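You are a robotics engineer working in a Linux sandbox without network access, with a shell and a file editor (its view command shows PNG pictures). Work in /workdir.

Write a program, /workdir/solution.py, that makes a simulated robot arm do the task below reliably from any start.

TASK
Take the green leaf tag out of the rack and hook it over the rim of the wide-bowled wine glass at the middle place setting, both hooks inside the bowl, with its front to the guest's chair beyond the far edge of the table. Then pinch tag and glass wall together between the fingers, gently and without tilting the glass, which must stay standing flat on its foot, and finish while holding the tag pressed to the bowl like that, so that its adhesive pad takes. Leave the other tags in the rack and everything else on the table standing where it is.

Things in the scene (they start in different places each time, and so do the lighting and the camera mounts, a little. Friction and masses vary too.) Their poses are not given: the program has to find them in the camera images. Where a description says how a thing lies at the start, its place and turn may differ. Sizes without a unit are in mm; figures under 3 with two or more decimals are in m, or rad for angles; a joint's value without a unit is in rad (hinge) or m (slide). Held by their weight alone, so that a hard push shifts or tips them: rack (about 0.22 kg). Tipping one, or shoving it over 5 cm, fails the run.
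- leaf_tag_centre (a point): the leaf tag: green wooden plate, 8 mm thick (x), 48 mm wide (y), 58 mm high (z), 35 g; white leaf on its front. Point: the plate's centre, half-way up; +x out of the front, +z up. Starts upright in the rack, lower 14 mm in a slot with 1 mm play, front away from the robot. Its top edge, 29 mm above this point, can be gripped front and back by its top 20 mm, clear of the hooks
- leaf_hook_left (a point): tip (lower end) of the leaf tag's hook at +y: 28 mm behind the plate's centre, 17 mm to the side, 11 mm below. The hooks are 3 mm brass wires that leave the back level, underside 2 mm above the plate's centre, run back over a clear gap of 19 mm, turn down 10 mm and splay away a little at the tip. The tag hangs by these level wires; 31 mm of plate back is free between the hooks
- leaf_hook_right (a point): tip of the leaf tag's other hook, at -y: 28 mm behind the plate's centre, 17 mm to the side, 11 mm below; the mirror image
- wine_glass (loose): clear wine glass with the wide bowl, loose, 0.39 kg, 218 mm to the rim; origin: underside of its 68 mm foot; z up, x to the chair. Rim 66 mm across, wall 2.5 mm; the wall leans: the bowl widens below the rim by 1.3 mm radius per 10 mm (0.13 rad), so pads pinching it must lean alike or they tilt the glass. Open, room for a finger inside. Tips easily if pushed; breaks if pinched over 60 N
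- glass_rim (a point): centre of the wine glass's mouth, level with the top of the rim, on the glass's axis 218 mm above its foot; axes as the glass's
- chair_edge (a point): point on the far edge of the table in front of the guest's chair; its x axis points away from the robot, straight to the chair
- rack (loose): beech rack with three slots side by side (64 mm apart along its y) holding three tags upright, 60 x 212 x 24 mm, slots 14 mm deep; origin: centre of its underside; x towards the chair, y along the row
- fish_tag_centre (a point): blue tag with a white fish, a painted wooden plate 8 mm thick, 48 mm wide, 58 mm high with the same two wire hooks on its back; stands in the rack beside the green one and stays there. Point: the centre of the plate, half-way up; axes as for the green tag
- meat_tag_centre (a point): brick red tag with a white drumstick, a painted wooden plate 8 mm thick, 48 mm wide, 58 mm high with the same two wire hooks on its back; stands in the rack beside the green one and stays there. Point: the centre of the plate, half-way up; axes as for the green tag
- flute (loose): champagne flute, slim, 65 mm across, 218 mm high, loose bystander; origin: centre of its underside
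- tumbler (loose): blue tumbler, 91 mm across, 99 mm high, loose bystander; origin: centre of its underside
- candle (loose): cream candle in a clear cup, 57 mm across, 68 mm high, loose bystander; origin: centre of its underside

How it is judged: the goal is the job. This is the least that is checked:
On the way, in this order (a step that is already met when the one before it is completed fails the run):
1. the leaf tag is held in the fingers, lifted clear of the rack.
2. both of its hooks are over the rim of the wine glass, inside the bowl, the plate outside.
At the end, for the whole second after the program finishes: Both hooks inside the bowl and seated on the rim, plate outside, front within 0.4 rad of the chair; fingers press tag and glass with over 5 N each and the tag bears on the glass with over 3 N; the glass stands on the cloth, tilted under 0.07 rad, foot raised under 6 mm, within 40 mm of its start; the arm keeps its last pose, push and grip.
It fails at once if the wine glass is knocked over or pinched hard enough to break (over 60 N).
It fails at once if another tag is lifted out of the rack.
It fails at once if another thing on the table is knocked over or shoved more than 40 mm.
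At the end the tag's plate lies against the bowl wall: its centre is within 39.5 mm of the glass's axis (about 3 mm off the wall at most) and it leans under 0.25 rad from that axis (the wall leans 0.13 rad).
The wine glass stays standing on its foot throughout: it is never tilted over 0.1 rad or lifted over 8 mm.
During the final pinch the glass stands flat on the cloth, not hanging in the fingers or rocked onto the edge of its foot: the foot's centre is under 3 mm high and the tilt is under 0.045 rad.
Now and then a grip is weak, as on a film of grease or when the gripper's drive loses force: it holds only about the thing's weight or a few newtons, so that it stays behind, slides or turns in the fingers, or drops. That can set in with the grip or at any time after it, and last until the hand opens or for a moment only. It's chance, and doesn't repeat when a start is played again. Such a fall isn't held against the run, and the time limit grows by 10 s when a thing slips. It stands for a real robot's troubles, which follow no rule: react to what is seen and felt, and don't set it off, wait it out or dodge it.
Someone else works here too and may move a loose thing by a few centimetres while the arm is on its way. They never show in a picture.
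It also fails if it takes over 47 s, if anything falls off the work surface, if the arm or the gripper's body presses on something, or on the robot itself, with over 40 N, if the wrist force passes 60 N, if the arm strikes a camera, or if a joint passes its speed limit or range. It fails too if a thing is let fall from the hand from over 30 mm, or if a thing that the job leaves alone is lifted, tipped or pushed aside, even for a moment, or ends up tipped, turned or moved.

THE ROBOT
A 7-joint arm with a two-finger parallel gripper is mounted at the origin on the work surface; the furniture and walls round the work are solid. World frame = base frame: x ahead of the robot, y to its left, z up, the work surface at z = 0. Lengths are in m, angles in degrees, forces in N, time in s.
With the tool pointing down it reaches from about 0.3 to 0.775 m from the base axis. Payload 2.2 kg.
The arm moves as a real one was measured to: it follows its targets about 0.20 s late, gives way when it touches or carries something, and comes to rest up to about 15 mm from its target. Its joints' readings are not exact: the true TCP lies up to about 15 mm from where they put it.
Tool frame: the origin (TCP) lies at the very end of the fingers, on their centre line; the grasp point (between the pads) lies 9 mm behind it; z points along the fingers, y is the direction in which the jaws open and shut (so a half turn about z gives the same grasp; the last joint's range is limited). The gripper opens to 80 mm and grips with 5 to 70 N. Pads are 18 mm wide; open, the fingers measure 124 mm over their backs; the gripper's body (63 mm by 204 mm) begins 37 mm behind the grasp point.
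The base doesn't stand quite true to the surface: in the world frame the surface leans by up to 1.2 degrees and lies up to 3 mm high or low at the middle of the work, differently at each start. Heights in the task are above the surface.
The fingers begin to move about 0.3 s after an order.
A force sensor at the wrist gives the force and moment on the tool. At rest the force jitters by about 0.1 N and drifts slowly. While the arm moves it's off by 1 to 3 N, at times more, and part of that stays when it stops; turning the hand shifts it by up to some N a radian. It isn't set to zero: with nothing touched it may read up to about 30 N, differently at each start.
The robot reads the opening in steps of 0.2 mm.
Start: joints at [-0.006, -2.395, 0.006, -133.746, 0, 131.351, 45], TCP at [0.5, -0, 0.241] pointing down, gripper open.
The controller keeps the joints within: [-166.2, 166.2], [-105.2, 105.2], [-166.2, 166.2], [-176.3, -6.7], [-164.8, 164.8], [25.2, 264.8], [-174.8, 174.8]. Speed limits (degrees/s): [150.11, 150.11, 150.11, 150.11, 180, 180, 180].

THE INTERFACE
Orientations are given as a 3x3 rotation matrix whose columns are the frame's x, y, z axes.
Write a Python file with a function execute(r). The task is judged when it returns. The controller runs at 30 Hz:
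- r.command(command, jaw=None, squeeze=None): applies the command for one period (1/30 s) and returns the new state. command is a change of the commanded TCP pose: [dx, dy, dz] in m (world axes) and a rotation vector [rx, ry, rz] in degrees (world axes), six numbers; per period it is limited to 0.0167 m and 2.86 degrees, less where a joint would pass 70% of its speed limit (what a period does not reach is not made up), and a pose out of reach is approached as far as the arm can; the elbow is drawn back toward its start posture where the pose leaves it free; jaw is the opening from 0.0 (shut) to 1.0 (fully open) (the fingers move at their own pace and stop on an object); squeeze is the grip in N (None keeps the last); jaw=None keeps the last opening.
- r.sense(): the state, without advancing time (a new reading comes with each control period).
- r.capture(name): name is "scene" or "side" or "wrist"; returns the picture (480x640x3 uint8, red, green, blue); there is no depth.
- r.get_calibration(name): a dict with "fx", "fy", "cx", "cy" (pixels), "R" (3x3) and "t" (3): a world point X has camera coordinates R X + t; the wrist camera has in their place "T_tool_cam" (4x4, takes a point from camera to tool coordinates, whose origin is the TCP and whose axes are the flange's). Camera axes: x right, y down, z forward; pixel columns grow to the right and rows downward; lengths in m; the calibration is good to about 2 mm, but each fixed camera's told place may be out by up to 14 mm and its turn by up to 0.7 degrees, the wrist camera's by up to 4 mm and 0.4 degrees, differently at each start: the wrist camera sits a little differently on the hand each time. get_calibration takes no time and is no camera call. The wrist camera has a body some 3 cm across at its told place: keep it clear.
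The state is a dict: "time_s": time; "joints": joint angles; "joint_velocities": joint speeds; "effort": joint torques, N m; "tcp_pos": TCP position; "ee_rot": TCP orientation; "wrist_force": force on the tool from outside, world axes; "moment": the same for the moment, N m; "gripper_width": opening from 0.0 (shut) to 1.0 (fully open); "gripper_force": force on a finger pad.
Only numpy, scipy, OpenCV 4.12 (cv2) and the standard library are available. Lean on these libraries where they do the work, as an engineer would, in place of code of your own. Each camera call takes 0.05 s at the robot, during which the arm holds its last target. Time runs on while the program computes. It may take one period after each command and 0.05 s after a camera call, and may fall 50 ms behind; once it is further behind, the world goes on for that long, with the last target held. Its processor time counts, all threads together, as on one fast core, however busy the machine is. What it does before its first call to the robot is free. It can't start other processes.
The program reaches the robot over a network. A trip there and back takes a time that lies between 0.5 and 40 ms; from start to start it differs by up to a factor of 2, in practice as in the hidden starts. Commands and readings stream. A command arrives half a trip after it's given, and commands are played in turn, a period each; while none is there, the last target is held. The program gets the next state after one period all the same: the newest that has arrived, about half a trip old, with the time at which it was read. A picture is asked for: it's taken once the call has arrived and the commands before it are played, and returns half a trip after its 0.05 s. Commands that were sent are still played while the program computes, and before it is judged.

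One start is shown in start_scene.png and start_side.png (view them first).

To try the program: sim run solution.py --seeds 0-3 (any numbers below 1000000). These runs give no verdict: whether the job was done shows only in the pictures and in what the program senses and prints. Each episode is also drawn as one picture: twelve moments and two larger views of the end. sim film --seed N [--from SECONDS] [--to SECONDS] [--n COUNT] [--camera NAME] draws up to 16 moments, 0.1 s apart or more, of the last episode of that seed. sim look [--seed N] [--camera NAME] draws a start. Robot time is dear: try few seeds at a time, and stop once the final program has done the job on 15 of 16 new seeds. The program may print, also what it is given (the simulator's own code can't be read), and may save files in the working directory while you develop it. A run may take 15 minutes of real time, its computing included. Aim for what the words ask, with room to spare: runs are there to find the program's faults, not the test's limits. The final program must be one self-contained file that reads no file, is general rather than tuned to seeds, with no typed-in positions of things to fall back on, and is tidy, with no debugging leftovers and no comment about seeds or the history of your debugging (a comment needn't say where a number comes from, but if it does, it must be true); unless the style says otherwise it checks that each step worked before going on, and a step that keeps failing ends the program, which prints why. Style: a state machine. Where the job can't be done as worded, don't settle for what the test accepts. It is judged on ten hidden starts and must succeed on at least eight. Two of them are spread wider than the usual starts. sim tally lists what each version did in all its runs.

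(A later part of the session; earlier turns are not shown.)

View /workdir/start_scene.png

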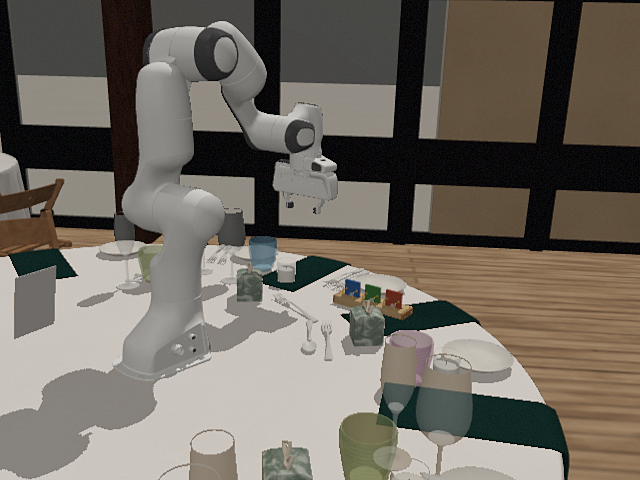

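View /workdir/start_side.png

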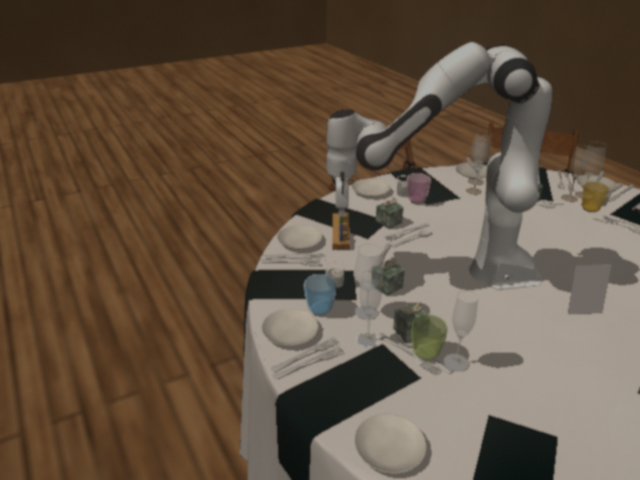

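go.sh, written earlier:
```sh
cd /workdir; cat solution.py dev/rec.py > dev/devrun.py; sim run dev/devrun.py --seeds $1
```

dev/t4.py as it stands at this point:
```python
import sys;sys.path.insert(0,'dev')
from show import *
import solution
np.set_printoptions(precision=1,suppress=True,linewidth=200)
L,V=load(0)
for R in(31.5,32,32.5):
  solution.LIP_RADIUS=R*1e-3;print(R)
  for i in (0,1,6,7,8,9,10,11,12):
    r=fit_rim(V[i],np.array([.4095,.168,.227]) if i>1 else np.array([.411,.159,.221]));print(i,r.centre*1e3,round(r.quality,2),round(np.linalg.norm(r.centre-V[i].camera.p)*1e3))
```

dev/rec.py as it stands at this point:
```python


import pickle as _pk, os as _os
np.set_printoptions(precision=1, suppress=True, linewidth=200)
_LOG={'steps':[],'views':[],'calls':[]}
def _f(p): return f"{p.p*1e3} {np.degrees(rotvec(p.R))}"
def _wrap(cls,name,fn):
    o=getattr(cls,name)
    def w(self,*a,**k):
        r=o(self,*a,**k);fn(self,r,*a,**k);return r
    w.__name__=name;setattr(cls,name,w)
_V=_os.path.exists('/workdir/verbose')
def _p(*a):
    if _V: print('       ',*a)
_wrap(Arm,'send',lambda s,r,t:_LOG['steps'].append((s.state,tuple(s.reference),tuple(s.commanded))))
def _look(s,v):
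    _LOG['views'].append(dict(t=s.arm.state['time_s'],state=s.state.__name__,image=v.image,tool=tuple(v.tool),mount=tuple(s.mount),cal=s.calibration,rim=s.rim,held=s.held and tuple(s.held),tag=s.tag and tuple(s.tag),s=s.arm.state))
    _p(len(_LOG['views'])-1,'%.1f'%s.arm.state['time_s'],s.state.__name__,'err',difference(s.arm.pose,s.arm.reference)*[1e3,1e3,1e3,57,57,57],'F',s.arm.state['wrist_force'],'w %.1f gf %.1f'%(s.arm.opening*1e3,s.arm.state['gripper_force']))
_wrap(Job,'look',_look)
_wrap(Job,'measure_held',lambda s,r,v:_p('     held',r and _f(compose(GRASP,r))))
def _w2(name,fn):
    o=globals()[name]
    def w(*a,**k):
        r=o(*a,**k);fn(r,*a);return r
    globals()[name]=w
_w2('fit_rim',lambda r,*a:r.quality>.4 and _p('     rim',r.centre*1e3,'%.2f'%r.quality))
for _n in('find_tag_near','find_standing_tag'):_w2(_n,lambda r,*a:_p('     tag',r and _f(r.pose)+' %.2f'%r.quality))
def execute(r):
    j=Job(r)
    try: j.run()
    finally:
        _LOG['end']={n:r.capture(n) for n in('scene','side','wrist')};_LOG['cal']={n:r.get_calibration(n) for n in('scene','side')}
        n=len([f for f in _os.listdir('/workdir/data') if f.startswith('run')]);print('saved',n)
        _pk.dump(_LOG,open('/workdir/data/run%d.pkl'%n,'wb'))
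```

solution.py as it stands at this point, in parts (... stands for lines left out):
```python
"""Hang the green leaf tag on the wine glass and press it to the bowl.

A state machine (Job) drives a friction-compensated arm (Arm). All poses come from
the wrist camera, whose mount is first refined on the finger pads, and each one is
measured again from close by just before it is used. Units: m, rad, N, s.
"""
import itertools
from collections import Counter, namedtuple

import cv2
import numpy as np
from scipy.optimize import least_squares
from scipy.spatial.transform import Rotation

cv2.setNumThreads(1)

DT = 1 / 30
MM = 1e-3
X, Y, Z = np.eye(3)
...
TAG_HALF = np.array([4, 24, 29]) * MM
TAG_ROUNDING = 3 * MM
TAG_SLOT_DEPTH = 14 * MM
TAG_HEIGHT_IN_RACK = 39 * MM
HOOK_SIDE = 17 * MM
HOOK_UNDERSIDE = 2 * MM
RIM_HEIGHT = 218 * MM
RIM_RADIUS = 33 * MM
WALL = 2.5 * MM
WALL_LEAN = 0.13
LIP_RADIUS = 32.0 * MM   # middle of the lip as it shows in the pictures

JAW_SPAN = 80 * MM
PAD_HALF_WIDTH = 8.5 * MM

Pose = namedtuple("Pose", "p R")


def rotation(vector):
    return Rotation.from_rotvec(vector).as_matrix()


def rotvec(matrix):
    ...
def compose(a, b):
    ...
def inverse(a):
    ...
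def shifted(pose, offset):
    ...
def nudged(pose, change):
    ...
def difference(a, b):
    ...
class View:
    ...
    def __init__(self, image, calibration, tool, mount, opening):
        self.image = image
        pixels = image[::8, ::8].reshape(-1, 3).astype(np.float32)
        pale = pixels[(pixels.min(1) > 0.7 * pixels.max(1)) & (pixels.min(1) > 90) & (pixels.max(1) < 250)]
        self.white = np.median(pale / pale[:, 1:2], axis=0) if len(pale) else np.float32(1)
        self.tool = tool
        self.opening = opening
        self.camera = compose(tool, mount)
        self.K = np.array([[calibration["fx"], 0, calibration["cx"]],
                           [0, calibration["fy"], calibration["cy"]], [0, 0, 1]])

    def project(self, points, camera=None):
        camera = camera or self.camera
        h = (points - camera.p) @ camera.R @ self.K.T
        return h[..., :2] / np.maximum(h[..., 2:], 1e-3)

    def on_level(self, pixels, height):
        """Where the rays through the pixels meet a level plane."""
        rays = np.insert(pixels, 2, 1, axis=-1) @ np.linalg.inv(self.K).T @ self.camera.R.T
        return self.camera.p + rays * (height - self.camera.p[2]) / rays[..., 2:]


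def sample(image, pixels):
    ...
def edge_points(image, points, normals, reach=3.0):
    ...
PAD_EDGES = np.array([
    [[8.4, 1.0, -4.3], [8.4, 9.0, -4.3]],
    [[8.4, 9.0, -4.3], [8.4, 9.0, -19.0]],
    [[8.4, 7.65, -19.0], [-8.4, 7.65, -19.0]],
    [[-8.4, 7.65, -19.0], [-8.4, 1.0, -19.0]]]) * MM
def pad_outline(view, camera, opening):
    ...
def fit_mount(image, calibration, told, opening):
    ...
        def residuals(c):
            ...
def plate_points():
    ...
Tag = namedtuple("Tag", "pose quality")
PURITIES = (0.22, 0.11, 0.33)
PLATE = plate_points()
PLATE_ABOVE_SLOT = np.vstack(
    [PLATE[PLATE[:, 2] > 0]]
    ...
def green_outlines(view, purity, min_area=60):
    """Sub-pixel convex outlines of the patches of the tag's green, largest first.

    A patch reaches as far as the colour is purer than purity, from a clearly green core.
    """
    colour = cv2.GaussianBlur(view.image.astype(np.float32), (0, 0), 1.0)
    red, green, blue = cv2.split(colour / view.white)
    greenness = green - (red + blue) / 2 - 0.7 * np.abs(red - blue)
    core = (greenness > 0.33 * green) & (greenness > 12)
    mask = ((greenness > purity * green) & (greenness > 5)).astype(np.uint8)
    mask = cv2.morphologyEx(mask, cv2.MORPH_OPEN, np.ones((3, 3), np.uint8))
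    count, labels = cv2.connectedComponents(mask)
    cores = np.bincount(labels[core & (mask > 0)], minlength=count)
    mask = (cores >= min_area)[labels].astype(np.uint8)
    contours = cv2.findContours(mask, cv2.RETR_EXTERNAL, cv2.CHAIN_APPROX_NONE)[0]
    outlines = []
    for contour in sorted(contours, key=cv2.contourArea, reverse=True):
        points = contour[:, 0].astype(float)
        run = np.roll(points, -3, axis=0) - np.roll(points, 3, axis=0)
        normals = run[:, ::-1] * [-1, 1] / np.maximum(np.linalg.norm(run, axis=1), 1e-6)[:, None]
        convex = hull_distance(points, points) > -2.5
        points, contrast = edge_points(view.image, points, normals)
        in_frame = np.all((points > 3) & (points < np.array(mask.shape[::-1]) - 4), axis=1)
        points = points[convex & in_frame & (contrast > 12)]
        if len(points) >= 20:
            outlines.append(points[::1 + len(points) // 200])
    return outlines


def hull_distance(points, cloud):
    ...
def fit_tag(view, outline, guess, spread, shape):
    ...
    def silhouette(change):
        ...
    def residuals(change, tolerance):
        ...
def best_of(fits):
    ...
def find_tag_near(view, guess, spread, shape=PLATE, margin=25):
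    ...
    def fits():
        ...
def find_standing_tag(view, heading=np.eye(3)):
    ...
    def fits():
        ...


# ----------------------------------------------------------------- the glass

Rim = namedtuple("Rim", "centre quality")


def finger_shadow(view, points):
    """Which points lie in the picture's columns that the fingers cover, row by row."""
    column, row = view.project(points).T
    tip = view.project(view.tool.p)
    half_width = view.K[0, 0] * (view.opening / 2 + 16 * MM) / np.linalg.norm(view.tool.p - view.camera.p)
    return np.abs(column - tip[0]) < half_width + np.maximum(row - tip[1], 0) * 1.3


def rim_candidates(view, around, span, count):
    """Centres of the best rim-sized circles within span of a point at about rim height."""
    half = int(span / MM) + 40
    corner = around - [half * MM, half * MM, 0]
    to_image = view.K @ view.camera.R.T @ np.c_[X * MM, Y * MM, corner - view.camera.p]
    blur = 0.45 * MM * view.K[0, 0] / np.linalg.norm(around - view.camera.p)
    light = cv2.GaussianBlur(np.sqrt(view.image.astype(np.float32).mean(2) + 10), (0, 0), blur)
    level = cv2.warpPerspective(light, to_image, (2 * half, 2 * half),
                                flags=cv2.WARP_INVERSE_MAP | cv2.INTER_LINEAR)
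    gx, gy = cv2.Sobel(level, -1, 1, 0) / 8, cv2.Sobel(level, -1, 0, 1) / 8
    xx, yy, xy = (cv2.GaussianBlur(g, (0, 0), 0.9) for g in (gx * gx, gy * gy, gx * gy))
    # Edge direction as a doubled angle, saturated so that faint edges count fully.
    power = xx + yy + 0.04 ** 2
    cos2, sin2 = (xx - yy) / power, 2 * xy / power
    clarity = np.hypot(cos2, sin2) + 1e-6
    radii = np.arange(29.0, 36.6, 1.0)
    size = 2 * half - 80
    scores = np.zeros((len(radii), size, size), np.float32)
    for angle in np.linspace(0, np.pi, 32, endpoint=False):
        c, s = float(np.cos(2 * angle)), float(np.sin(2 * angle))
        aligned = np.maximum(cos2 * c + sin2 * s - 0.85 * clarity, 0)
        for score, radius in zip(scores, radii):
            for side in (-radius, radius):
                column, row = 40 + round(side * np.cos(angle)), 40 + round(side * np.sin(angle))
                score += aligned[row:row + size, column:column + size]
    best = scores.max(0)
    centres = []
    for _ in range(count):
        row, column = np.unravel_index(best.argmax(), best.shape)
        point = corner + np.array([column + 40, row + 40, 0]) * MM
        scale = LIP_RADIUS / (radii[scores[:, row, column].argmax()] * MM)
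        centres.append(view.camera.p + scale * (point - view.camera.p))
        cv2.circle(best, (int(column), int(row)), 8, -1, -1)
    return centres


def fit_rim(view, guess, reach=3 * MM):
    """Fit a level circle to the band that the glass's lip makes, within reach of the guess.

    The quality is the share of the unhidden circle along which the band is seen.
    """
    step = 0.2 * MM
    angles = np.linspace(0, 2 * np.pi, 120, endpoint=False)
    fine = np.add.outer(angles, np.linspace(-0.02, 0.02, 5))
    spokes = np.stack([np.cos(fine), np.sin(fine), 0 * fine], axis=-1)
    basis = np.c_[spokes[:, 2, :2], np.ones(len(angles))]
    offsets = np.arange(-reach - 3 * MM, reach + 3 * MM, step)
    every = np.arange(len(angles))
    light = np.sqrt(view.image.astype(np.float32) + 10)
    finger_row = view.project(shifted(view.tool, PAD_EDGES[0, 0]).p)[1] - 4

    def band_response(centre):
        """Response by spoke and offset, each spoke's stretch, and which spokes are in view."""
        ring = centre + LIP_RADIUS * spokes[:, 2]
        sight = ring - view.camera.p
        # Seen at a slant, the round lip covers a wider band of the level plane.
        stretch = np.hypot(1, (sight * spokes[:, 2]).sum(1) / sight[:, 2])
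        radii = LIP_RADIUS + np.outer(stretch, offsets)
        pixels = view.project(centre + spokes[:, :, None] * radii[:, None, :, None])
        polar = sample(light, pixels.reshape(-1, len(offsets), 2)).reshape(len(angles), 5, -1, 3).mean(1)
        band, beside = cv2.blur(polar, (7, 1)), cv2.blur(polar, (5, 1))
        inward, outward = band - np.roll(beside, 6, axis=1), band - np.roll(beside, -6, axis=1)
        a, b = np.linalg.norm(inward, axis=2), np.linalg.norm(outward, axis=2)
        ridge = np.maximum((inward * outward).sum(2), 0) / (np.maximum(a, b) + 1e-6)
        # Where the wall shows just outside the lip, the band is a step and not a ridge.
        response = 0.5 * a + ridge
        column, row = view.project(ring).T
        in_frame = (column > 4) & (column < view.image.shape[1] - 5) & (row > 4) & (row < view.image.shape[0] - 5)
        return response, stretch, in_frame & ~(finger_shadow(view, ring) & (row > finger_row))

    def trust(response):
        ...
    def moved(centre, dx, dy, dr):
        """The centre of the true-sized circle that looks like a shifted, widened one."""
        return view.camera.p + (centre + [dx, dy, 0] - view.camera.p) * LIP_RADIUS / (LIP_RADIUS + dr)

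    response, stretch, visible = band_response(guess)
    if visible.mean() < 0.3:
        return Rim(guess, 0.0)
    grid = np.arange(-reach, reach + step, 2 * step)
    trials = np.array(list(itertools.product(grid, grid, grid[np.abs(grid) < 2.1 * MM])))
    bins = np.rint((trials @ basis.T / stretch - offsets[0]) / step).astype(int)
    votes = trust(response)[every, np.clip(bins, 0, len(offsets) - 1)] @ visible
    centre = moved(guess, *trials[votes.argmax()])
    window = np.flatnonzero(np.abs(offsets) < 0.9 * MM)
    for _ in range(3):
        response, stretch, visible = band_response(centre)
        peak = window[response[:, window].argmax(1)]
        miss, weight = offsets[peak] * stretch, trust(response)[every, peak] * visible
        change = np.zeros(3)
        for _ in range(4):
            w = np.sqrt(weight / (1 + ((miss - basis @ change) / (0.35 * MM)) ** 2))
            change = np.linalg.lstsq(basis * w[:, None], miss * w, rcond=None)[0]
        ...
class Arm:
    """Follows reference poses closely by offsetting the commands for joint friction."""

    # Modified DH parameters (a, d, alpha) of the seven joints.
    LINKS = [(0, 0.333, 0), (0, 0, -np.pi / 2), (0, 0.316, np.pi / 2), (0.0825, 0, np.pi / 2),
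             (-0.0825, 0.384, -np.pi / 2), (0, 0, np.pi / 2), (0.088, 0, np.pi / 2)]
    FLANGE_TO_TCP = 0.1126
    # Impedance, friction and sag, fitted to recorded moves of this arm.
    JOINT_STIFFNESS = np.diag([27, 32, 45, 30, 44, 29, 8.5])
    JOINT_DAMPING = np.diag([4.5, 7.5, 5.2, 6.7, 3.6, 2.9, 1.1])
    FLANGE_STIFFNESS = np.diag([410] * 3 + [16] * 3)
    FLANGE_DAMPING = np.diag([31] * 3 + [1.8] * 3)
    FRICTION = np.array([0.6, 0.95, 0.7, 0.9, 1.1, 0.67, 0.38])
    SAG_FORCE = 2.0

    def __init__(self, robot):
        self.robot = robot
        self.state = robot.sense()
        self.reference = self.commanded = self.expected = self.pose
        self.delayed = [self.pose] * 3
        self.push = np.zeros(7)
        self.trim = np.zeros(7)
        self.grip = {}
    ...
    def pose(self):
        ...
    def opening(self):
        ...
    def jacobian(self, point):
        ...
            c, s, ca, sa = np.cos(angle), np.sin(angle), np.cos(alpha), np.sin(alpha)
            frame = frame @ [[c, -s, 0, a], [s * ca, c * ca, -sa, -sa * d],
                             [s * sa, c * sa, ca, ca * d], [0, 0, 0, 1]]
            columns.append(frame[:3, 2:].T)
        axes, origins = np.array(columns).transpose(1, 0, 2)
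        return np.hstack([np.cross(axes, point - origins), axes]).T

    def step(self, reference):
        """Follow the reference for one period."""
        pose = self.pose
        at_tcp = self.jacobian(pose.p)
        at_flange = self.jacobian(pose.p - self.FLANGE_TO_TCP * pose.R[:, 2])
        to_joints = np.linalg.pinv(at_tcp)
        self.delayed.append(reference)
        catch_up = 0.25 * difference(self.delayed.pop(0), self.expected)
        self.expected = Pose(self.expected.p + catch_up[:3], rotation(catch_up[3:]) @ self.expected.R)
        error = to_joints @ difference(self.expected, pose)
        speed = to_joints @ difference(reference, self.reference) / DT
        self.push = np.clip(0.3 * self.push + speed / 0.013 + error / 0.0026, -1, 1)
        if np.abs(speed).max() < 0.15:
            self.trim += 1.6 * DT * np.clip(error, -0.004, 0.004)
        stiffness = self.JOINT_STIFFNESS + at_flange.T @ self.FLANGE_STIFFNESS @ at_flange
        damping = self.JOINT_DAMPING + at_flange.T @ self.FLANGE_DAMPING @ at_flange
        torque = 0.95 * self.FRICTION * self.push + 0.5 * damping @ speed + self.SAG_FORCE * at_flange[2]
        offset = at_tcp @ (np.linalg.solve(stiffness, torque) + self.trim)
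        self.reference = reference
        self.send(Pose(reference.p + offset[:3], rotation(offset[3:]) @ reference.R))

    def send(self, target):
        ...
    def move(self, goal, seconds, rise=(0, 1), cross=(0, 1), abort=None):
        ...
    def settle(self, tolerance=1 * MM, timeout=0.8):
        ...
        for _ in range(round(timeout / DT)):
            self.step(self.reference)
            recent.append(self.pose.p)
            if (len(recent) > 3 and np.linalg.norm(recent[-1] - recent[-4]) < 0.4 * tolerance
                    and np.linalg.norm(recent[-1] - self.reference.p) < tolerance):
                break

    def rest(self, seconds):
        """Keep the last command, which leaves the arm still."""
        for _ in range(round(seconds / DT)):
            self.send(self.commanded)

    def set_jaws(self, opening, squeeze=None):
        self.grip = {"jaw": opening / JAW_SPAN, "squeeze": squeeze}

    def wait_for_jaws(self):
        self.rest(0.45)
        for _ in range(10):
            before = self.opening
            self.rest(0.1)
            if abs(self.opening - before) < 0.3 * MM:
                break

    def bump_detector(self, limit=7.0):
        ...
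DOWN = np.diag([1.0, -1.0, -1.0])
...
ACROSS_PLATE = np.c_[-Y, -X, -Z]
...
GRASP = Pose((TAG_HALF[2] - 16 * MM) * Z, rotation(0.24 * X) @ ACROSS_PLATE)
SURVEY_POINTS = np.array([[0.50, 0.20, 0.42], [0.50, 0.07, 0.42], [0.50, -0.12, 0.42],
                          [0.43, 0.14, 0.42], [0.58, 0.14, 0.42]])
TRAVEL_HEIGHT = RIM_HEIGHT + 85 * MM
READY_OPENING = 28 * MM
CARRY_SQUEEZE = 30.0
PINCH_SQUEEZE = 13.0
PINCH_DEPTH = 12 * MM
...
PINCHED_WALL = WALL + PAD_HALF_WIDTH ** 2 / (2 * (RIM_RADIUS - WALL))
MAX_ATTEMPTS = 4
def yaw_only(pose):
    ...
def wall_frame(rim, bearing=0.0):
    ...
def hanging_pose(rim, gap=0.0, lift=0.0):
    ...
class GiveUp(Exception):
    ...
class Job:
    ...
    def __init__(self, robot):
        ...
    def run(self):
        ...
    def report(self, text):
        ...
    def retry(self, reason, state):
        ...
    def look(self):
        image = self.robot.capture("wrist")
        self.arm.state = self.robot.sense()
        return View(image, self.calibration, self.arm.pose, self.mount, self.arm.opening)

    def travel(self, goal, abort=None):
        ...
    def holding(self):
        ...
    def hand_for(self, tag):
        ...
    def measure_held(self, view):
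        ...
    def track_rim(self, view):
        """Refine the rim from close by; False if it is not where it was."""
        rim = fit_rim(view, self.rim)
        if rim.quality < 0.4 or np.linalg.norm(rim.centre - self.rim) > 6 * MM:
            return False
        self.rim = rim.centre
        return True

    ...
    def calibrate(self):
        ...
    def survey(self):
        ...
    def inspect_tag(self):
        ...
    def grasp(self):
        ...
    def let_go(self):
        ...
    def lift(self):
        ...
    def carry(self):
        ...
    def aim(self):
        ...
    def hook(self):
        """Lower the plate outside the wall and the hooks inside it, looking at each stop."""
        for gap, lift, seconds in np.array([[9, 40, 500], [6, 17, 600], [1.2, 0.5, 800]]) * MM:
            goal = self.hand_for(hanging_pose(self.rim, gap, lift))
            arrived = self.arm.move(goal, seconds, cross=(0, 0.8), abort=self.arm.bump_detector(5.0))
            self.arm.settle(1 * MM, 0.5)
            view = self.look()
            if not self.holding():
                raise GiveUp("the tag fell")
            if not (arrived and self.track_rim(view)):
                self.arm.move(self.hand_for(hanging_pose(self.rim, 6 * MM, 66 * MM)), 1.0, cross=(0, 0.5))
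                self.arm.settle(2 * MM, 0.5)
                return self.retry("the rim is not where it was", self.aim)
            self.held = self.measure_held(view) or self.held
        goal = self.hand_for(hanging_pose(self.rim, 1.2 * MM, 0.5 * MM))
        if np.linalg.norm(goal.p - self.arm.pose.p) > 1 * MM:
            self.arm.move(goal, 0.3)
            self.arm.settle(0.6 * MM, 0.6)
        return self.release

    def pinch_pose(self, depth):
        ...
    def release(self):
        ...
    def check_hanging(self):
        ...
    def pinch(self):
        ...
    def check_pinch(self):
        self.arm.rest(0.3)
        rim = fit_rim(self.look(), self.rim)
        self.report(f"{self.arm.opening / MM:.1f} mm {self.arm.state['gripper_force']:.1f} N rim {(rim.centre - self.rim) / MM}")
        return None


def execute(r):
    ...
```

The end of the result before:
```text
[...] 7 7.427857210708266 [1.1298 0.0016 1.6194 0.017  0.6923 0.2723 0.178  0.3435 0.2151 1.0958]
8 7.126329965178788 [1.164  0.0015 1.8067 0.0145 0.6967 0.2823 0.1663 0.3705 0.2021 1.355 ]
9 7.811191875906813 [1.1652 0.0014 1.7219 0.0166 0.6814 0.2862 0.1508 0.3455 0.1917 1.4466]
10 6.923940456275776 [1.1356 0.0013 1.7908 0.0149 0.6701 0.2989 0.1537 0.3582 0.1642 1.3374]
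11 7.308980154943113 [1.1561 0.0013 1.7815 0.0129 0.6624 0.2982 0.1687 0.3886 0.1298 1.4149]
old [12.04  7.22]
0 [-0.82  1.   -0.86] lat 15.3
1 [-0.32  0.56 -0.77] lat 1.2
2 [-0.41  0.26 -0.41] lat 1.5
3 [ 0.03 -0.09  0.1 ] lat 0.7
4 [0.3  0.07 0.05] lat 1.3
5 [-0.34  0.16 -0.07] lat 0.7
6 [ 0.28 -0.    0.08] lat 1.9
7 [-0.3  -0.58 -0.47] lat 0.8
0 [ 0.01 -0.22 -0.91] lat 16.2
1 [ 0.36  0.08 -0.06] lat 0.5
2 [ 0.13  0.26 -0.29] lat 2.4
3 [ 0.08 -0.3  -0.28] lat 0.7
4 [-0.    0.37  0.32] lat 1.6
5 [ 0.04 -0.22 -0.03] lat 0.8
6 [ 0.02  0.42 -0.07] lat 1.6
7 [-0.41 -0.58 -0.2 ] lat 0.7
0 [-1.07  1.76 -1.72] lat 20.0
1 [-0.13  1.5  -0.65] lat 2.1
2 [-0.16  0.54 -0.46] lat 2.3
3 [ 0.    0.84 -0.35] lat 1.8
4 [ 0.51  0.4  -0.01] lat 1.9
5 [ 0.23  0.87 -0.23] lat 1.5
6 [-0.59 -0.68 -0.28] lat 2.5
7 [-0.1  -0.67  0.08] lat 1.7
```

```bash
cd /workdir; python3 - <<'E'
s=open('solution.py').read()
def rep(a,b,n=1):
    global s
    assert s.count(a)>=1,a
    s=s.replace(a,b)
a=s.index('    def step(self, reference)');b=s.index('    def send(')
s=s[:a]+'''    def step(self, reference, servo=True):
        """Follow the reference for one period; without servo, let friction hold the arm."""
        pose = self.pose
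        at_tcp = self.jacobian(pose.p)
        at_flange = self.jacobian(pose.p - self.FLANGE_TO_TCP * pose.R[:, 2])
        to_joints = np.linalg.pinv(at_tcp)
        self.delayed.append(reference)
        catch_up = 0.29 * difference(self.delayed.pop(0), self.expected)
        self.expected = Pose(self.expected.p + catch_up[:3], rotation(catch_up[3:]) @ self.expected.R)
        error = to_joints @ difference(self.expected, pose)
        speed = to_joints @ difference(reference, self.reference) / DT
        moving = np.abs(speed).max()
        braking = 0.12 * to_joints @ at_tcp @ np.radians(self.state["joint_velocities"]) * (moving < 1e-6)
        self.push = np.clip(0.18 * self.push + speed / 0.014 + (error - braking) / 0.0017, -1, 1) * servo
        if servo and moving < 0.15:
            self.trim += 1.7 * DT * np.clip(error, -0.004, 0.004)
        stiffness = self.JOINT_STIFFNESS + at_flange.T @ self.FLANGE_STIFFNESS @ at_flange
        damping = self.JOINT_DAMPING + at_flange.T @ self.FLANGE_DAMPING @ at_flange
        torque = self.FRICTION_PUSH * self.push + 0.67 * damping @ speed + self.SAG_FORCE * at_flange[2]
        offset = at_tcp @ (np.linalg.solve(stiffness, torque) + self.trim)
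        self.reference = reference
        self.send(Pose(reference.p + offset[:3], rotation(offset[3:]) @ reference.R))

'''+s[b:]
rep('''    # Impedance, friction and sag, fitted to recorded moves of this arm.''','''    # Impedance and sag, fitted to recorded moves of this arm.''')
rep('''    FRICTION = np.array([0.6, 0.95, 0.7, 0.9, 1.1, 0.67, 0.38])
    SAG_FORCE = 2.0
''','''    SAG_FORCE = 2.0
    # Torque added against friction; little on joints 1 and 3, which the elbow's drift keeps sliding.
    FRICTION_PUSH = np.array([0.22, 1.05, 0.25, 1.0, 1.2, 0.74, 0.42])
''')
rep('''    def rest(self, seconds):
        """Keep the last command, which leaves the arm still."""
        for _ in range(round(seconds / DT)):
            self.send(self.commanded)
''','''    def stay(self, seconds, servo=True):
        for _ in range(round(seconds / DT)):
            self.step(self.reference, servo)
''')
rep('''    def wait_for_jaws(self):
        self.rest(0.45)''','''    def wait_for_jaws(self):
        self.stay(0.3)
        self.stay(0.15, servo=False)''')
rep("self.rest(0.1)","self.stay(0.1, servo=False)")
rep("self.arm.rest(0.3)","self.arm.stay(0.3, servo=False)")
rep('''        image = self.robot.capture("wrist")
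        self.arm.state''','''        self.arm.stay(DT, servo=False)
        image = self.robot.capture("wrist")
        self.arm.state''')
# rim: height prior and masking by the tag
rep('''def fit_rim(view, guess, reach=3 * MM):
    """Fit a level circle to the band that the glass's lip makes, within reach of the guess.
''','''def fit_rim(view, guess, height_known=False):
    """Fit a level circle to the band that the glass's lip makes, within 4 mm of the guess.
''')
rep("    step = 0.2 * MM\n","    step, reach = 0.2 * MM, 4 * MM\n    widening, stiffness = (0.5 * MM, 2.5) if height_known else (2.1 * MM, 0.0)\n")
rep("grid[np.abs(grid) < 2.1 * MM]","grid[np.abs(grid) < widening]")
rep('''        change = np.zeros(3)
        for _ in range(4):''','''        widened = LIP_RADIUS * ((guess[2] - view.camera.p[2]) / (centre[2] - view.camera.p[2]) - 1)
        change = np.zeros(3)
        for _ in range(4):''')
rep("change = np.linalg.lstsq(basis * w[:, None], miss * w, rcond=None)[0]","change = np.linalg.lstsq(np.vstack([basis * w[:, None], stiffness * Z]),\n                                     np.r_[miss * w, -stiffness * widened], rcond=None)[0]")
rep('''        column, row = view.project(ring).T
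        in_frame = (column > 4) & (column < view.image.shape[1] - 5) & (row > 4) & (row < view.image.shape[0] - 5)
        return response, stretch, in_frame & ~(finger_shadow(view, ring) & (row > finger_row))
''','''        clear = cv2.remap(view.clear, view.project(ring)[None].astype(np.float32), None, cv2.INTER_NEAREST)
        return response, stretch, clear[0] > 0
''')
rep("    finger_row = view.project(shifted(view.tool, PAD_EDGES[0, 0]).p)[1] - 4\n","")
a=s.index('def finger_shadow');b=s.index('def rim_candidates');s=s[:a]+s[b:]
rep('''        pixels = image[::8, ::8].reshape(-1, 3).astype(np.float32)
        pale = pixels[(pixels.min(1) > 0.7 * pixels.max(1)) & (pixels.min(1) > 90) & (pixels.max(1) < 250)]
        self.white = np.median(pale / pale[:, 1:2], axis=0) if len(pale) else np.float32(1)
''','')
rep('''    def on_level(self''','''    @cached_property
    def greenness(self):
        """How far green exceeds the other colours, and its share of the green, after white balance."""
        pixels = self.image[::8, ::8].reshape(-1, 3).astype(np.float32)
        pale = pixels[(pixels.min(1) > 0.7 * pixels.max(1)) & (pixels.min(1) > 90) & (pixels.max(1) < 250)]
        white = np.median(pale / pale[:, 1:2], axis=0) if len(pale) else np.float32(1)
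        red, green, blue = cv2.split(cv2.GaussianBlur(self.image.astype(np.float32), (0, 0), 1.0) / white)
        excess = green - (red + blue) / 2 - 0.7 * np.abs(red - blue)
        return excess, excess / (green + 1e-3)

    @cached_property
    def tag_core(self):
        excess, purity = self.greenness
        return (excess > 12) & (purity > 0.33)

    @cached_property
    def clear(self):
        """Mask of the pixels that neither the fingers nor the tag cover."""
        covered = cv2.morphologyEx(self.tag_core.astype(np.uint8), cv2.MORPH_OPEN, np.ones((3, 3), np.uint8))
        corners = (FINGER_OUTLINE + Y * self.opening / 2)
        for side in (-1, 1):
            pixels = self.project(self.tool.p + (corners * [1, side, 1]) @ self.tool.R.T)
            cv2.fillConvexPoly(covered, cv2.convexHull(pixels.astype(np.int32)), 1)
        return 1 - cv2.dilate(covered, np.ones((13, 13), np.uint8))

    def on_level(self''')
rep("import itertools\nfrom collections import Counter, namedtuple\n","import itertools\nfrom collections import Counter, namedtuple\nfrom functools import cached_property\n")
rep("PAD_HALF_WIDTH = 8.5 * MM\n","""PAD_HALF_WIDTH = 8.5 * MM
# Corners of a hull round one finger, in tool axes, with y counted outwards from its gripping face.
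FINGER_OUTLINE = np.array([[x, y, z] for x in (-9, 9) for y, z in ((0, -4), (14, -4), (0, -46), (27, -46))]) * MM
""")
a=s.index('    colour = cv2.GaussianBlur(view.image');b=s.index('    mask = cv2.morphologyEx(mask')
s=s[:a]+"    excess, pure = view.greenness\n    mask = ((pure > purity) & (excess > 5)).astype(np.uint8)\n"+s[b:]
rep("labels[core & (mask > 0)]","labels[view.tag_core & (mask > 0)]")
rep("rim = fit_rim(view, self.rim)\n","rim = fit_rim(view, self.rim, height_known=True)\n")
rep("rim = fit_rim(self.look(), self.rim)","rim = fit_rim(self.look(), self.rim, True)")
rep("[1.2, 0.5, 800]","[0.8, 1.2, 800]");rep("1.2 * MM, 0.5 * MM","0.8 * MM, 1.2 * MM")
open('solution.py','w').write(s)
E
sed -i 's/r=fit_rim(v,L\[.views.\]\[min(i+1,len(V)-1)\]\[.rim.\])/r=fit_rim(v,L["views"][min(i+1,len(V)-1)]["rim"],True)/' dev/show.py
sed -i 's/for R in(31.5,32,32.5)/for R in(32,)/; s/if i>1 else np.array(\[.411,.159,.221\]))/if i>1 else np.array([.411,.159,.221]),i>6)/; s/.168,.227/.168,.229/' dev/t4.py; sed -i 's/fn(r,\*a);return r/fn(r,*a);return r/' dev/rec.py; python3 dev/t4.py && sh dev/go.sh 1-4
```

```text
32
0 [414.1 160.2 227.4] 0.78 327
1 [412.8 156.1 224. ] 0.88 343
6 [408.9 165.5 228. ] 0.69 177
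7 [409.3 165.9 228.5] 0.62 158
8 [409.  166.3 228.3] 0.61 141
9 [409.2 165.1 228.2] 0.53 127
10 [409.6 166.9 228.6] 0.63 128
11 [408.9 168.1 228.5] 0.65 111
12 [409.8 170.9 229.1] 0.63 109
seed 1: ran (26.49 s, 0.6 s of it while the program computed)
  peaks (forces smoothed over 0.04 s; joint_speed as a share of its limit): {'wrist_N': 2.14, 'joint_speed': 0.28}
  printed:
            0 2.1 survey err [-0.4 -1.8  0.3 -0.  -0.2  0. ] F [  3.1 -13.7  -6.4] w 28.0 gf 0.0
                 tag None
                 rim [500.2 234.6 204. ] 0.73
                 rim [509.7  95.5 231.5] 0.68
                 rim [526.2 115.6 237.5] 0.53
                 rim [624.9 123.8 161.6] 0.57
                 rim [352.1 331.9 191.4] 0.64
                 rim [409.3 249.6 210.5] 0.54
                 rim [509.6 226.7 235.2] 0.50
            1 3.6 survey err [ 0.2 -0.2 -0.7 -0.   0.1 -0.1] F [  2.9 -13.7  -6.7] w 28.0 gf 0.0
                 tag [ 469.  -273.5   34.6] [ 0.   1.8 -0.1] 0.62
                 rim [497.5 203.8 197.7] 0.81
                 rim [507.5  92.8 226.2] 0.71
                 rim [524.6  82.1 235.7] 0.60
                 rim [500.5 192.3 171.5] 0.56
                 rim [512.9 163.3 269.5] 0.47
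            2 7.2 inspect_tag err [ 1.4  1.6  0.8  0.3 -0.2 -0. ] F [  1.4 -14.   -7. ] w 28.0 gf 0.0
                 tag [ 467.5 -246.9   44.5] [-1.4 -0.2  3.2] 0.87
            3 8.7 grasp err [ 0.6 -0.3  0.7 -0.  -0.  -0. ] F [  1.1 -14.1  -6.4] w 28.0 gf 0.0
                 tag [ 468.  -245.8   45.3] [-1.5  0.7  1.6] 0.89
            4 10.8 lift err [ 0.1 -0.1  0.2  0.1 -0.  -0.1] F [  1.5 -13.7  -6.7] w 7.8 gf 30.0
                 tag [ 468.4 -243.1   44.4] [-2.1  0.4  1.7] 0.85
                 held [ 0.3  2.8 -0.9] [-0.7 -0.3  0.2]
            5 11.6 lift err [ 0.3 -0.7  0.4 -0.1 -0.  -0. ] F [  1.3 -14.   -7.1] w 7.8 gf 30.0
                 tag [ 468.7 -243.1   54.6] [-2.4  0.5  1.8] 0.91
                 held [ 0.3  3.3 -1.2] [-0.8 -0.2  0.2]
            6 15.2 aim err [-0.2 -1.9 -0.2  0.   0.1 -0.1] F [  1.4 -13.7  -7.2] w 7.8 gf 30.0
                 tag [544.3  95.3 293.7] [-0.7 -7.6 -0.1] 0.96
                 held [ 0.3  3.1 -1. ] [-0.7 -0.2  0.1]
                 rim [503.9  99.3 225.2] 0.79
                 rim [570.1 114.4 234.6] 0.62
                 rim [569.1 115.5 227.2] 0.48
                 rim [490.8 148.3 211.2] 0.41
            7 16.5 hook err [ 0.4 -0.3  0.3 -0.  -0.  -0. ] F [  1.1 -14.   -7. ] w 7.8 gf 30.0
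                 rim [504.   99.8 225.2] 0.78
                 tag [545.3  99.5 265.6] [ 0.1 -7.5  0.1] 0.97
                 held [ 0.4  3.6 -1.3] [-0.6 -0.3  0.1]
            8 17.7 hook err [ 0.2 -0.   0.3 -0.   0.   0. ] F [  1.4 -13.7  -7.1] w 7.8 gf 30.0
                 rim [504.8 101.  225.4] 0.54
                 tag [545.   99.6 242.7] [-0.2 -7.4  0. ] 0.96
                 held [ 0.4  3.5 -1.2] [-0.7 -0.3  0.1]
            9 19.1 hook err [ 0.2 -0.3  0.2 -0.   0.  -0. ] F [  1.5 -14.2  -7.1] w 7.8 gf 30.0
                 rim [503.  101.7 225.8] 0.55
                 tag [542.7 100.7 226.3] [-0.1 -7.4 -0. ] 0.97
                 held [ 0.4  3.5 -1.3] [-0.8 -0.3  0.1]
            10 21.7 check_hanging err [ 0.1  0.   0.6  0.1 -0.1 -0.1] F [  1.6 -13.8  -6. ] w 28.0 gf 0.1
                 rim [505.  103.5 226.1] 0.57
                 tag [545.2 102.  222.1] [-1.5  0.  -2.3] 0.94
            11 23.0 pinch err [-0.4 -0.2 -0.1 -0.   0.1  0.1] F [  1.5 -13.7  -6.3] w 28.0 gf 0.1
                 rim [503.6 105.  225.5] 0.43
            12 24.9 check_pinch err [ 0.3  0.3  0.1 -0.   0.   0.1] F [  1.2 -13.5  -5.9] w 11.3 gf 12.2
                 rim [505.3 106.8 225.3] 0.53
     24.9 s  11.3 mm 12.2 N rim [ 1.7  1.8 -0.2]
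     24.9 s  done: holding the tag pressed to the bowl
    saved 1
seed 2: ran (26.27 s, 0.65 s of it while the program computed)
  peaks (forces smoothed over 0.04 s; joint_speed as a share of its limit): {'wrist_N': 2.11, 'joint_speed': 0.3}
  printed:
            0 2.1 survey err [-0.5 -1.9  0.3 -0.  -0.2 -0. ] F [  0.1  -5.5 -21.6] w 28.0 gf 0.0
                 tag [ 492.6 -128.7   40.9] [ 0.  -1.9 -4.3] 0.95
                 rim [518.2 108.2 208.3] 0.76
                 rim [413.6 192.1 223.3] 0.81
                 rim [557.3 202.  163.4] 0.42
                 rim [362.4 322.4 206.7] 0.67
                 rim [524.3 115.5 212.9] 0.59
            1 3.7 survey err [ 0.2 -0.2 -0.7  0.   0.  -0.1] F [ -0.3  -5.9 -21.1] w 28.0 gf 0.0
                 tag [ 490.2 -127.    39. ] [ 0.1 -1.7 -4.3] 0.97
                 rim [523.6  73.4 227.8] 0.82
                 rim [622.4 188.7 220.3] 0.51
                 rim [455.4 156.9 237.8] 0.52
                 rim [409.2 191.5 217.7] 0.43
                 rim [430.4  61.9 196.4] 0.50
            2 7.3 inspect_tag err [ 0.6  1.4  0.8  0.2 -0.  -0.1] F [ -1.3  -5.6 -21. ] w 28.0 gf 0.0
                 tag [ 483.2 -109.4   37.4] [-1.  -1.6 -0.4] 0.83
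            3 8.5 grasp err [ 0.9  0.2  0.7 -0.   0.1 -0.1] F [  0.2  -5.7 -21.3] w 28.0 gf 0.0
                 tag [ 486.5 -107.2   39.1] [-1.  -0.6 -2.4] 0.88
            4 10.6 lift err [ 0.4 -0.   0.6  0.1 -0.  -0.3] F [ -1.3  -5.9 -22.1] w 7.8 gf 7.5
                 tag [ 487.1 -106.4   40.8] [-1.  -0.5 -2.7] 0.88
                 held [0.2 0.8 1.1] [-0.2  0.1  0. ]
            5 11.4 lift err [ 0.5 -0.2  0.5  0.  -0.1 -0.1] F [ -0.6  -5.4 -21.4] w 7.8 gf 7.2
                 tag [ 487.2 -105.8   50.8] [-1.3 -0.5 -2.6] 0.92
                 held [0.3 1.4 0.7] [-0.4  0.1 -0. ]
            6 14.9 aim err [ 0.4 -1.3  0.5  0.2  0.1 -0.1] F [ -0.6  -5.5 -21.5] w 7.8 gf 7.2
                 tag [447.3 191.2 288.4] [-0.1 -7.4 -0.2] 0.93
                 held [0.3 0.6 0.9] [-0.4  0.  -0. ]
                 rim [407.9 200.  226.1] 0.82
            7 16.2 hook err [ 0.2 -0.5  0.  -0.1  0.1 -0.1] F [ -1.3  -5.5 -21.8] w 7.8 gf 7.2
                 rim [407.5 201.1 225.5] 0.70
                 tag [448.9 199.6 266.5] [-0.5 -7.4 -0.2] 0.93
                 held [0.3 0.7 0.9] [-0.7  0.  -0.1]
            8 17.4 hook err [ 0.3 -0.3  0.6 -0.1 -0.  -0.1] F [ -1.   -5.4 -21.9] w 7.8 gf 7.2
                 rim [407.3 202.4 224.8] 0.65
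                 tag [448.7 200.8 243.3] [-0.1 -7.5 -0.1] 0.94
                 held [0.3 0.8 0.9] [-0.8  0.  -0.1]
            9 18.4 hook err [ 0.1 -0.2  0.5  0.   0.1 -0.1] F [ -0.9  -5.3 -21. ] w 7.8 gf 7.2
                 rim [406.9 205.4 223.8] 0.66
                 tag [445.2 202.4 225.9] [-1.  -7.4 -0.1] 0.93
                 held [0.3 0.9 0.7] [-1.8  0.  -0.1]
            10 21.2 check_hanging err [ 0.2 -0.4  0.2  0.1 -0.  -0.1] F [ -1.1  -5.4 -21.5] w 28.0 gf 0.0
                 rim [407.8 203.6 225.2] 0.69
                 tag [448.8 207.4 223.7] [ 1.3 -0.1 -0. ] 0.93
            11 22.8 pinch err [ 0.4 -0.6  0.3 -0.   0.  -0.1] F [ -0.7  -6.1 -21.4] w 28.0 gf 0.1
                 rim [407.  204.4 225.5] 0.52
            12 24.8 check_pinch err [ 0.2  0.3  0.2  0.   0.  -0. ] F [ -0.8  -5.9 -21.3] w 11.1 gf 12.6
                 rim [408.2 202.6 225.6] 0.58
     24.8 s  11.1 mm 12.6 N rim [ 1.2 -1.8  0.1]
     24.8 s  done: holding the tag pressed to the bowl
    saved 3
seed 3: ran (28.38 s, 0.68 s of it while the program computed)
  peaks (forces smoothed over 0.04 s; joint_speed as a share of its limit): {'wrist_N': 2.12, 'joint_speed': 0.3}
  printed:
            0 2.1 survey err [-0.3 -2.1  0.2 -0.  -0.2 -0. ] F [ 6.9 -0.1  0.5] w 28.0 gf 0.0
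                 tag None
                 rim [500.8  34.1 209.9] 0.76
                 rim [508.5 169.1 225.4] 0.78
                 rim [352.8 329.3 188. ] 0.71
                 rim [526.8 172.5 236.1] 0.42
                 rim [374.1 315.4 199.8] 0.41
            1 3.7 survey err [ 0.2 -0.2 -0.7 -0.   0.  -0.1] F [ 6.9 -0.4  0.2] w 28.0 gf 0.0
                 tag [ 461.  -329.9   39.4] [  0.    0.1 -16.6] 0.19
                 rim [501.6   0.9 212.4] 0.62
                 rim [505.2 167.9 217.7] 0.68
                 rim [505.2   4.6 209.4] 0.52
                 rim [509.7  12.5 247. ] 0.57
                 rim [509.6 163.1 229.8] 0.51
                 rim [397.8 209.6 184.3] 0.44
            2 5.2 survey err [-0.   2.1 -1.5  0.   0.1  0. ] F [ 7.4 -0.  -0. ] w 28.0 gf 0.0
                 tag [ 452.5 -347.7   39.3] [ 0.1 -0.9 -7.6] 0.96
            3 8.7 inspect_tag err [ 1.9  1.8  1.1  0.3 -0.3 -0.1] F [7.2 0.  0.1] w 28.0 gf 0.0
                 tag [ 449.7 -330.7   35.4] [-0.7 -1.1 -3.2] 0.86
            4 10.2 grasp err [ 1.6  0.5  1.   0.1 -0.2  0.1] F [ 6.8 -0.9  0.1] w 28.0 gf 0.0
                 tag [ 451.4 -330.1   36.7] [-0.7 -0.8 -4.7] 0.92
            5 12.4 lift err [ 0.5 -0.2  0.8  0.  -0.  -0.1] F [ 7.1 -0.3 -0.2] w 7.8 gf 30.0
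                 tag [ 452.3 -328.3   37.1] [-1.8 -1.  -4.7] 0.91
                 held [ 0.2  2.1 -0.3] [-1.2 -0.1  0.1]
            6 13.3 lift err [ 0.3 -0.4  0.1  0.  -0.1 -0.1] F [ 6.6 -0.3 -0.8] w 7.8 gf 30.0
                 tag [ 451.9 -328.7   47.1] [-1.9 -1.  -4.7] 0.98
                 held [ 0.2  1.9 -0.3] [-1.2 -0.1  0.1]
            7 17.4 aim err [ 0.1 -2.4 -0.1 -0.1  0.  -0.1] F [ 7.1 -0.3  0.2] w 7.8 gf 30.0
                 tag [542.5 167.8 287.7] [-1.  -7.5 -0.1] 0.96
                 held [ 0.3  2.  -0.3] [-0.9 -0.1  0.1]
                 rim [502.5 176.  220.7] 0.64
            8 18.6 hook err [ 0.3 -0.1  0.5  0.  -0.   0. ] F [ 7.3 -0.6 -0.2] w 7.8 gf 30.0
                 rim [502.6 176.7 220.8] 0.61
                 tag [543.6 176.  261.5] [-0.1 -7.5  0. ] 0.99
                 held [ 0.3  2.1 -0.3] [-1.  -0.2  0.1]
            9 19.8 hook err [0.2 0.1 0.2 0.  0.  0. ] F [ 7.3 -0.5  0.2] w 7.8 gf 30.0
                 rim [502.2 177.9 220.3] 0.68
                 tag [543.6 176.8 238.3] [-0.  -7.4  0. ] 0.98
                 held [ 0.3  2.  -0.2] [-1.1 -0.2  0. ]
            10 21.0 hook err [ 0.3  0.2  0.6  0.  -0.  -0. ] F [ 6.8 -0.1  0.1] w 7.8 gf 30.0
                 rim [501.6 179.6 219.7] 0.78
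                 tag [540.2 178.1 221.8] [ 0.2 -7.5 -0. ] 0.96
                 held [ 0.3  2.  -0.2] [-0.9 -0.2  0. ]
            11 24.2 check_hanging err [-0.1 -0.7 -0.4  0.   0.  -0.1] F [ 7.1 -0.7  0.3] w 28.0 gf 0.0
                 rim [502.3 180.5 220.3] 0.64
                 tag [543.8 184.1 220.3] [-1.  -1.2 -1.7] 0.99
            12 25.4 pinch err [-0.4 -0.  -0.3 -0.   0.1 -0.1] F [ 7.2 -0.3  0.4] w 28.0 gf 0.1
                 rim [501.2 181.1 219.6] 0.42
            13 26.9 check_pinch err [ 0.4 -0.1  0.1 -0.1 -0.  -0. ] F [ 7.1 -0.4 -0.1] w 11.7 gf 12.3
                 rim [501.  182.8 219.4] 0.66
     26.9 s  11.7 mm 12.3 N rim [-0.3  1.8 -0.2]
     26.9 s  done: holding the tag pressed to the bowl
    saved 2
seed 4: ran (25.56 s, 0.6 s of it while the program computed)
  peaks (forces smoothed over 0.04 s; joint_speed as a share of its limit): {'wrist_N': 2.13, 'joint_speed': 0.28}
  printed:
            0 2.1 survey err [-0.4 -1.9  0.3 -0.  -0.2 -0. ] F [-16.4  -1.   -4.5] w 28.0 gf 0.0
                 tag [ 475.  -193.6   40.5] [-0.  -1.  -0.3] 0.63
                 rim [516.2 277.9 202.4] 0.76
                 rim [513.4 163.4 227.8] 0.67
                 rim [529.7 167.6 241. ] 0.63
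                 rim [349.6 333.2 190. ] 0.79
                 rim [519.2 264.  165. ] 0.58
                 rim [529.3 262.8 249.2] 0.46
                 rim [506.6  23.9 155.2] 0.62
            1 3.7 survey err [ 0.2 -0.2 -0.7  0.   0.  -0.1] F [-16.6  -1.4  -5.3] w 28.0 gf 0.0
                 tag [ 471.7 -189.    36.7] [-0.   0.5 -0.3] 0.95
                 rim [512.4 161.8 225.4] 0.83
                 rim [517.1 222.9 160.7] 0.59
                 rim [527.7 135.3 231.9] 0.52
                 rim [520.8 225.3 232. ] 0.57
                 rim [527.1  50.2 248.4] 0.42
            2 7.3 inspect_tag err [ 0.9  1.4  0.7  0.2 -0.1 -0.1] F [-16.7  -0.3  -5. ] w 28.0 gf 0.0
                 tag [ 467.8 -162.8   44. ] [-0.6 -0.2  3.1] 0.88
            3 8.4 grasp err [ 0.7  0.3  0.9 -0.   0.  -0.1] F [-16.5  -0.5  -5.1] w 28.0 gf 0.0
                 tag [ 471.  -161.3   46. ] [-0.7  0.8  2.6] 0.92
            4 10.6 lift err [ 0.2 -0.2  0.4  0.1 -0.  -0.1] F [-16.9  -0.7  -5.4] w 7.8 gf 30.0
                 tag [ 471.4 -162.2   47.5] [-2.3  0.8  2.6] 0.88
                 held [ 0.2 -0.7  1.1] [-1.6  0.   0.1]
            5 11.4 lift err [ 0.3 -0.7  0.4 -0.1 -0.1 -0. ] F [-17.4  -0.3  -5.4] w 7.8 gf 30.0
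                 tag [ 471.8 -161.3   57.1] [-1.6  0.8  2.6] 0.92
                 held [0.3 0.8 0.5] [-0.9  0.   0. ]
            6 15.0 aim err [ 0.  -2.1 -0.  -0.   0.  -0.1] F [-17.   -0.6  -5.5] w 7.8 gf 30.0
                 tag [548.4 160.  293.7] [-1.3 -7.3 -0.2] 0.94
                 held [ 0.2 -0.2  0.8] [-1.2  0.1  0. ]
                 rim [509.3 170.6 227.3] 0.67
                 rim [513.7 143.3 202.4] 0.47
                 rim [504.9 228.  197.8] 0.54
                 rim [509.8 167.8 233.5] 0.48
            7 16.2 hook err [ 0.2 -0.3  0.5  0.   0.  -0. ] F [-17.7  -0.5  -5.6] w 7.8 gf 30.0
                 rim [508.8 171.5 226. ] 0.68
                 tag [550.4 170.5 268. ] [-0.  -7.4 -0. ] 0.96
                 held [ 0.2 -0.1  0.8] [-1.3  0.2  0. ]
            8 17.4 hook err [ 0.2  0.3  0.5  0.1 -0.   0.1] F [-17.   -0.4  -5.5] w 7.8 gf 30.0
                 rim [508.7 172.4 226.4] 0.78
                 tag [549.9 172.2 243.4] [ 0.3 -7.5  0.1] 0.93
                 held [0.2 0.3 0.5] [-1.   0.2  0. ]
            9 18.5 hook err [ 0.  -0.1  0.1 -0.   0.1 -0. ] F [-16.9  -1.   -5.4] w 7.8 gf 30.0
                 rim [508.4 173.5 226.4] 0.71
                 tag [546.4 172.2 227.3] [-0.3 -7.4 -0. ] 0.96
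                 held [0.2 0.2 0.6] [-1.3  0.2  0. ]
            10 21.2 check_hanging err [ 0.3 -0.6  0.3  0.1 -0.1 -0. ] F [-17.7  -0.3  -5.1] w 28.0 gf 0.0
                 rim [509.4 174.  227.4] 0.70
                 tag [550.6 172.4 224.1] [-0.8  0.3 -1.5] 0.94
            11 22.4 pinch err [-0.3 -0.1 -0.1 -0.   0.1  0.1] F [-16.8  -0.1  -5.2] w 28.0 gf 0.1
                 rim [509.  174.6 227. ] 0.61
            12 24.0 check_pinch err [ 0.3  0.1  0.4 -0.  -0.1  0.1] F [-17.1  -0.4  -5. ] w 11.3 gf 12.4
                 rim [510.3 176.7 226.9] 0.67
     24.0 s  11.3 mm 12.4 N rim [ 1.3  2.1 -0.2]
     24.0 s  done: holding the tag pressed to the bowl
    saved 4
seed 1 drawn, picture: /workdir/pics/film_8_1.png
seed 2 drawn, picture: /workdir/pics/film_8_2.png
seed 3 drawn, picture: /workdir/pics/film_8_3.png
seed 4 drawn, picture: /workdir/pics/film_8_4.png
4 run
```

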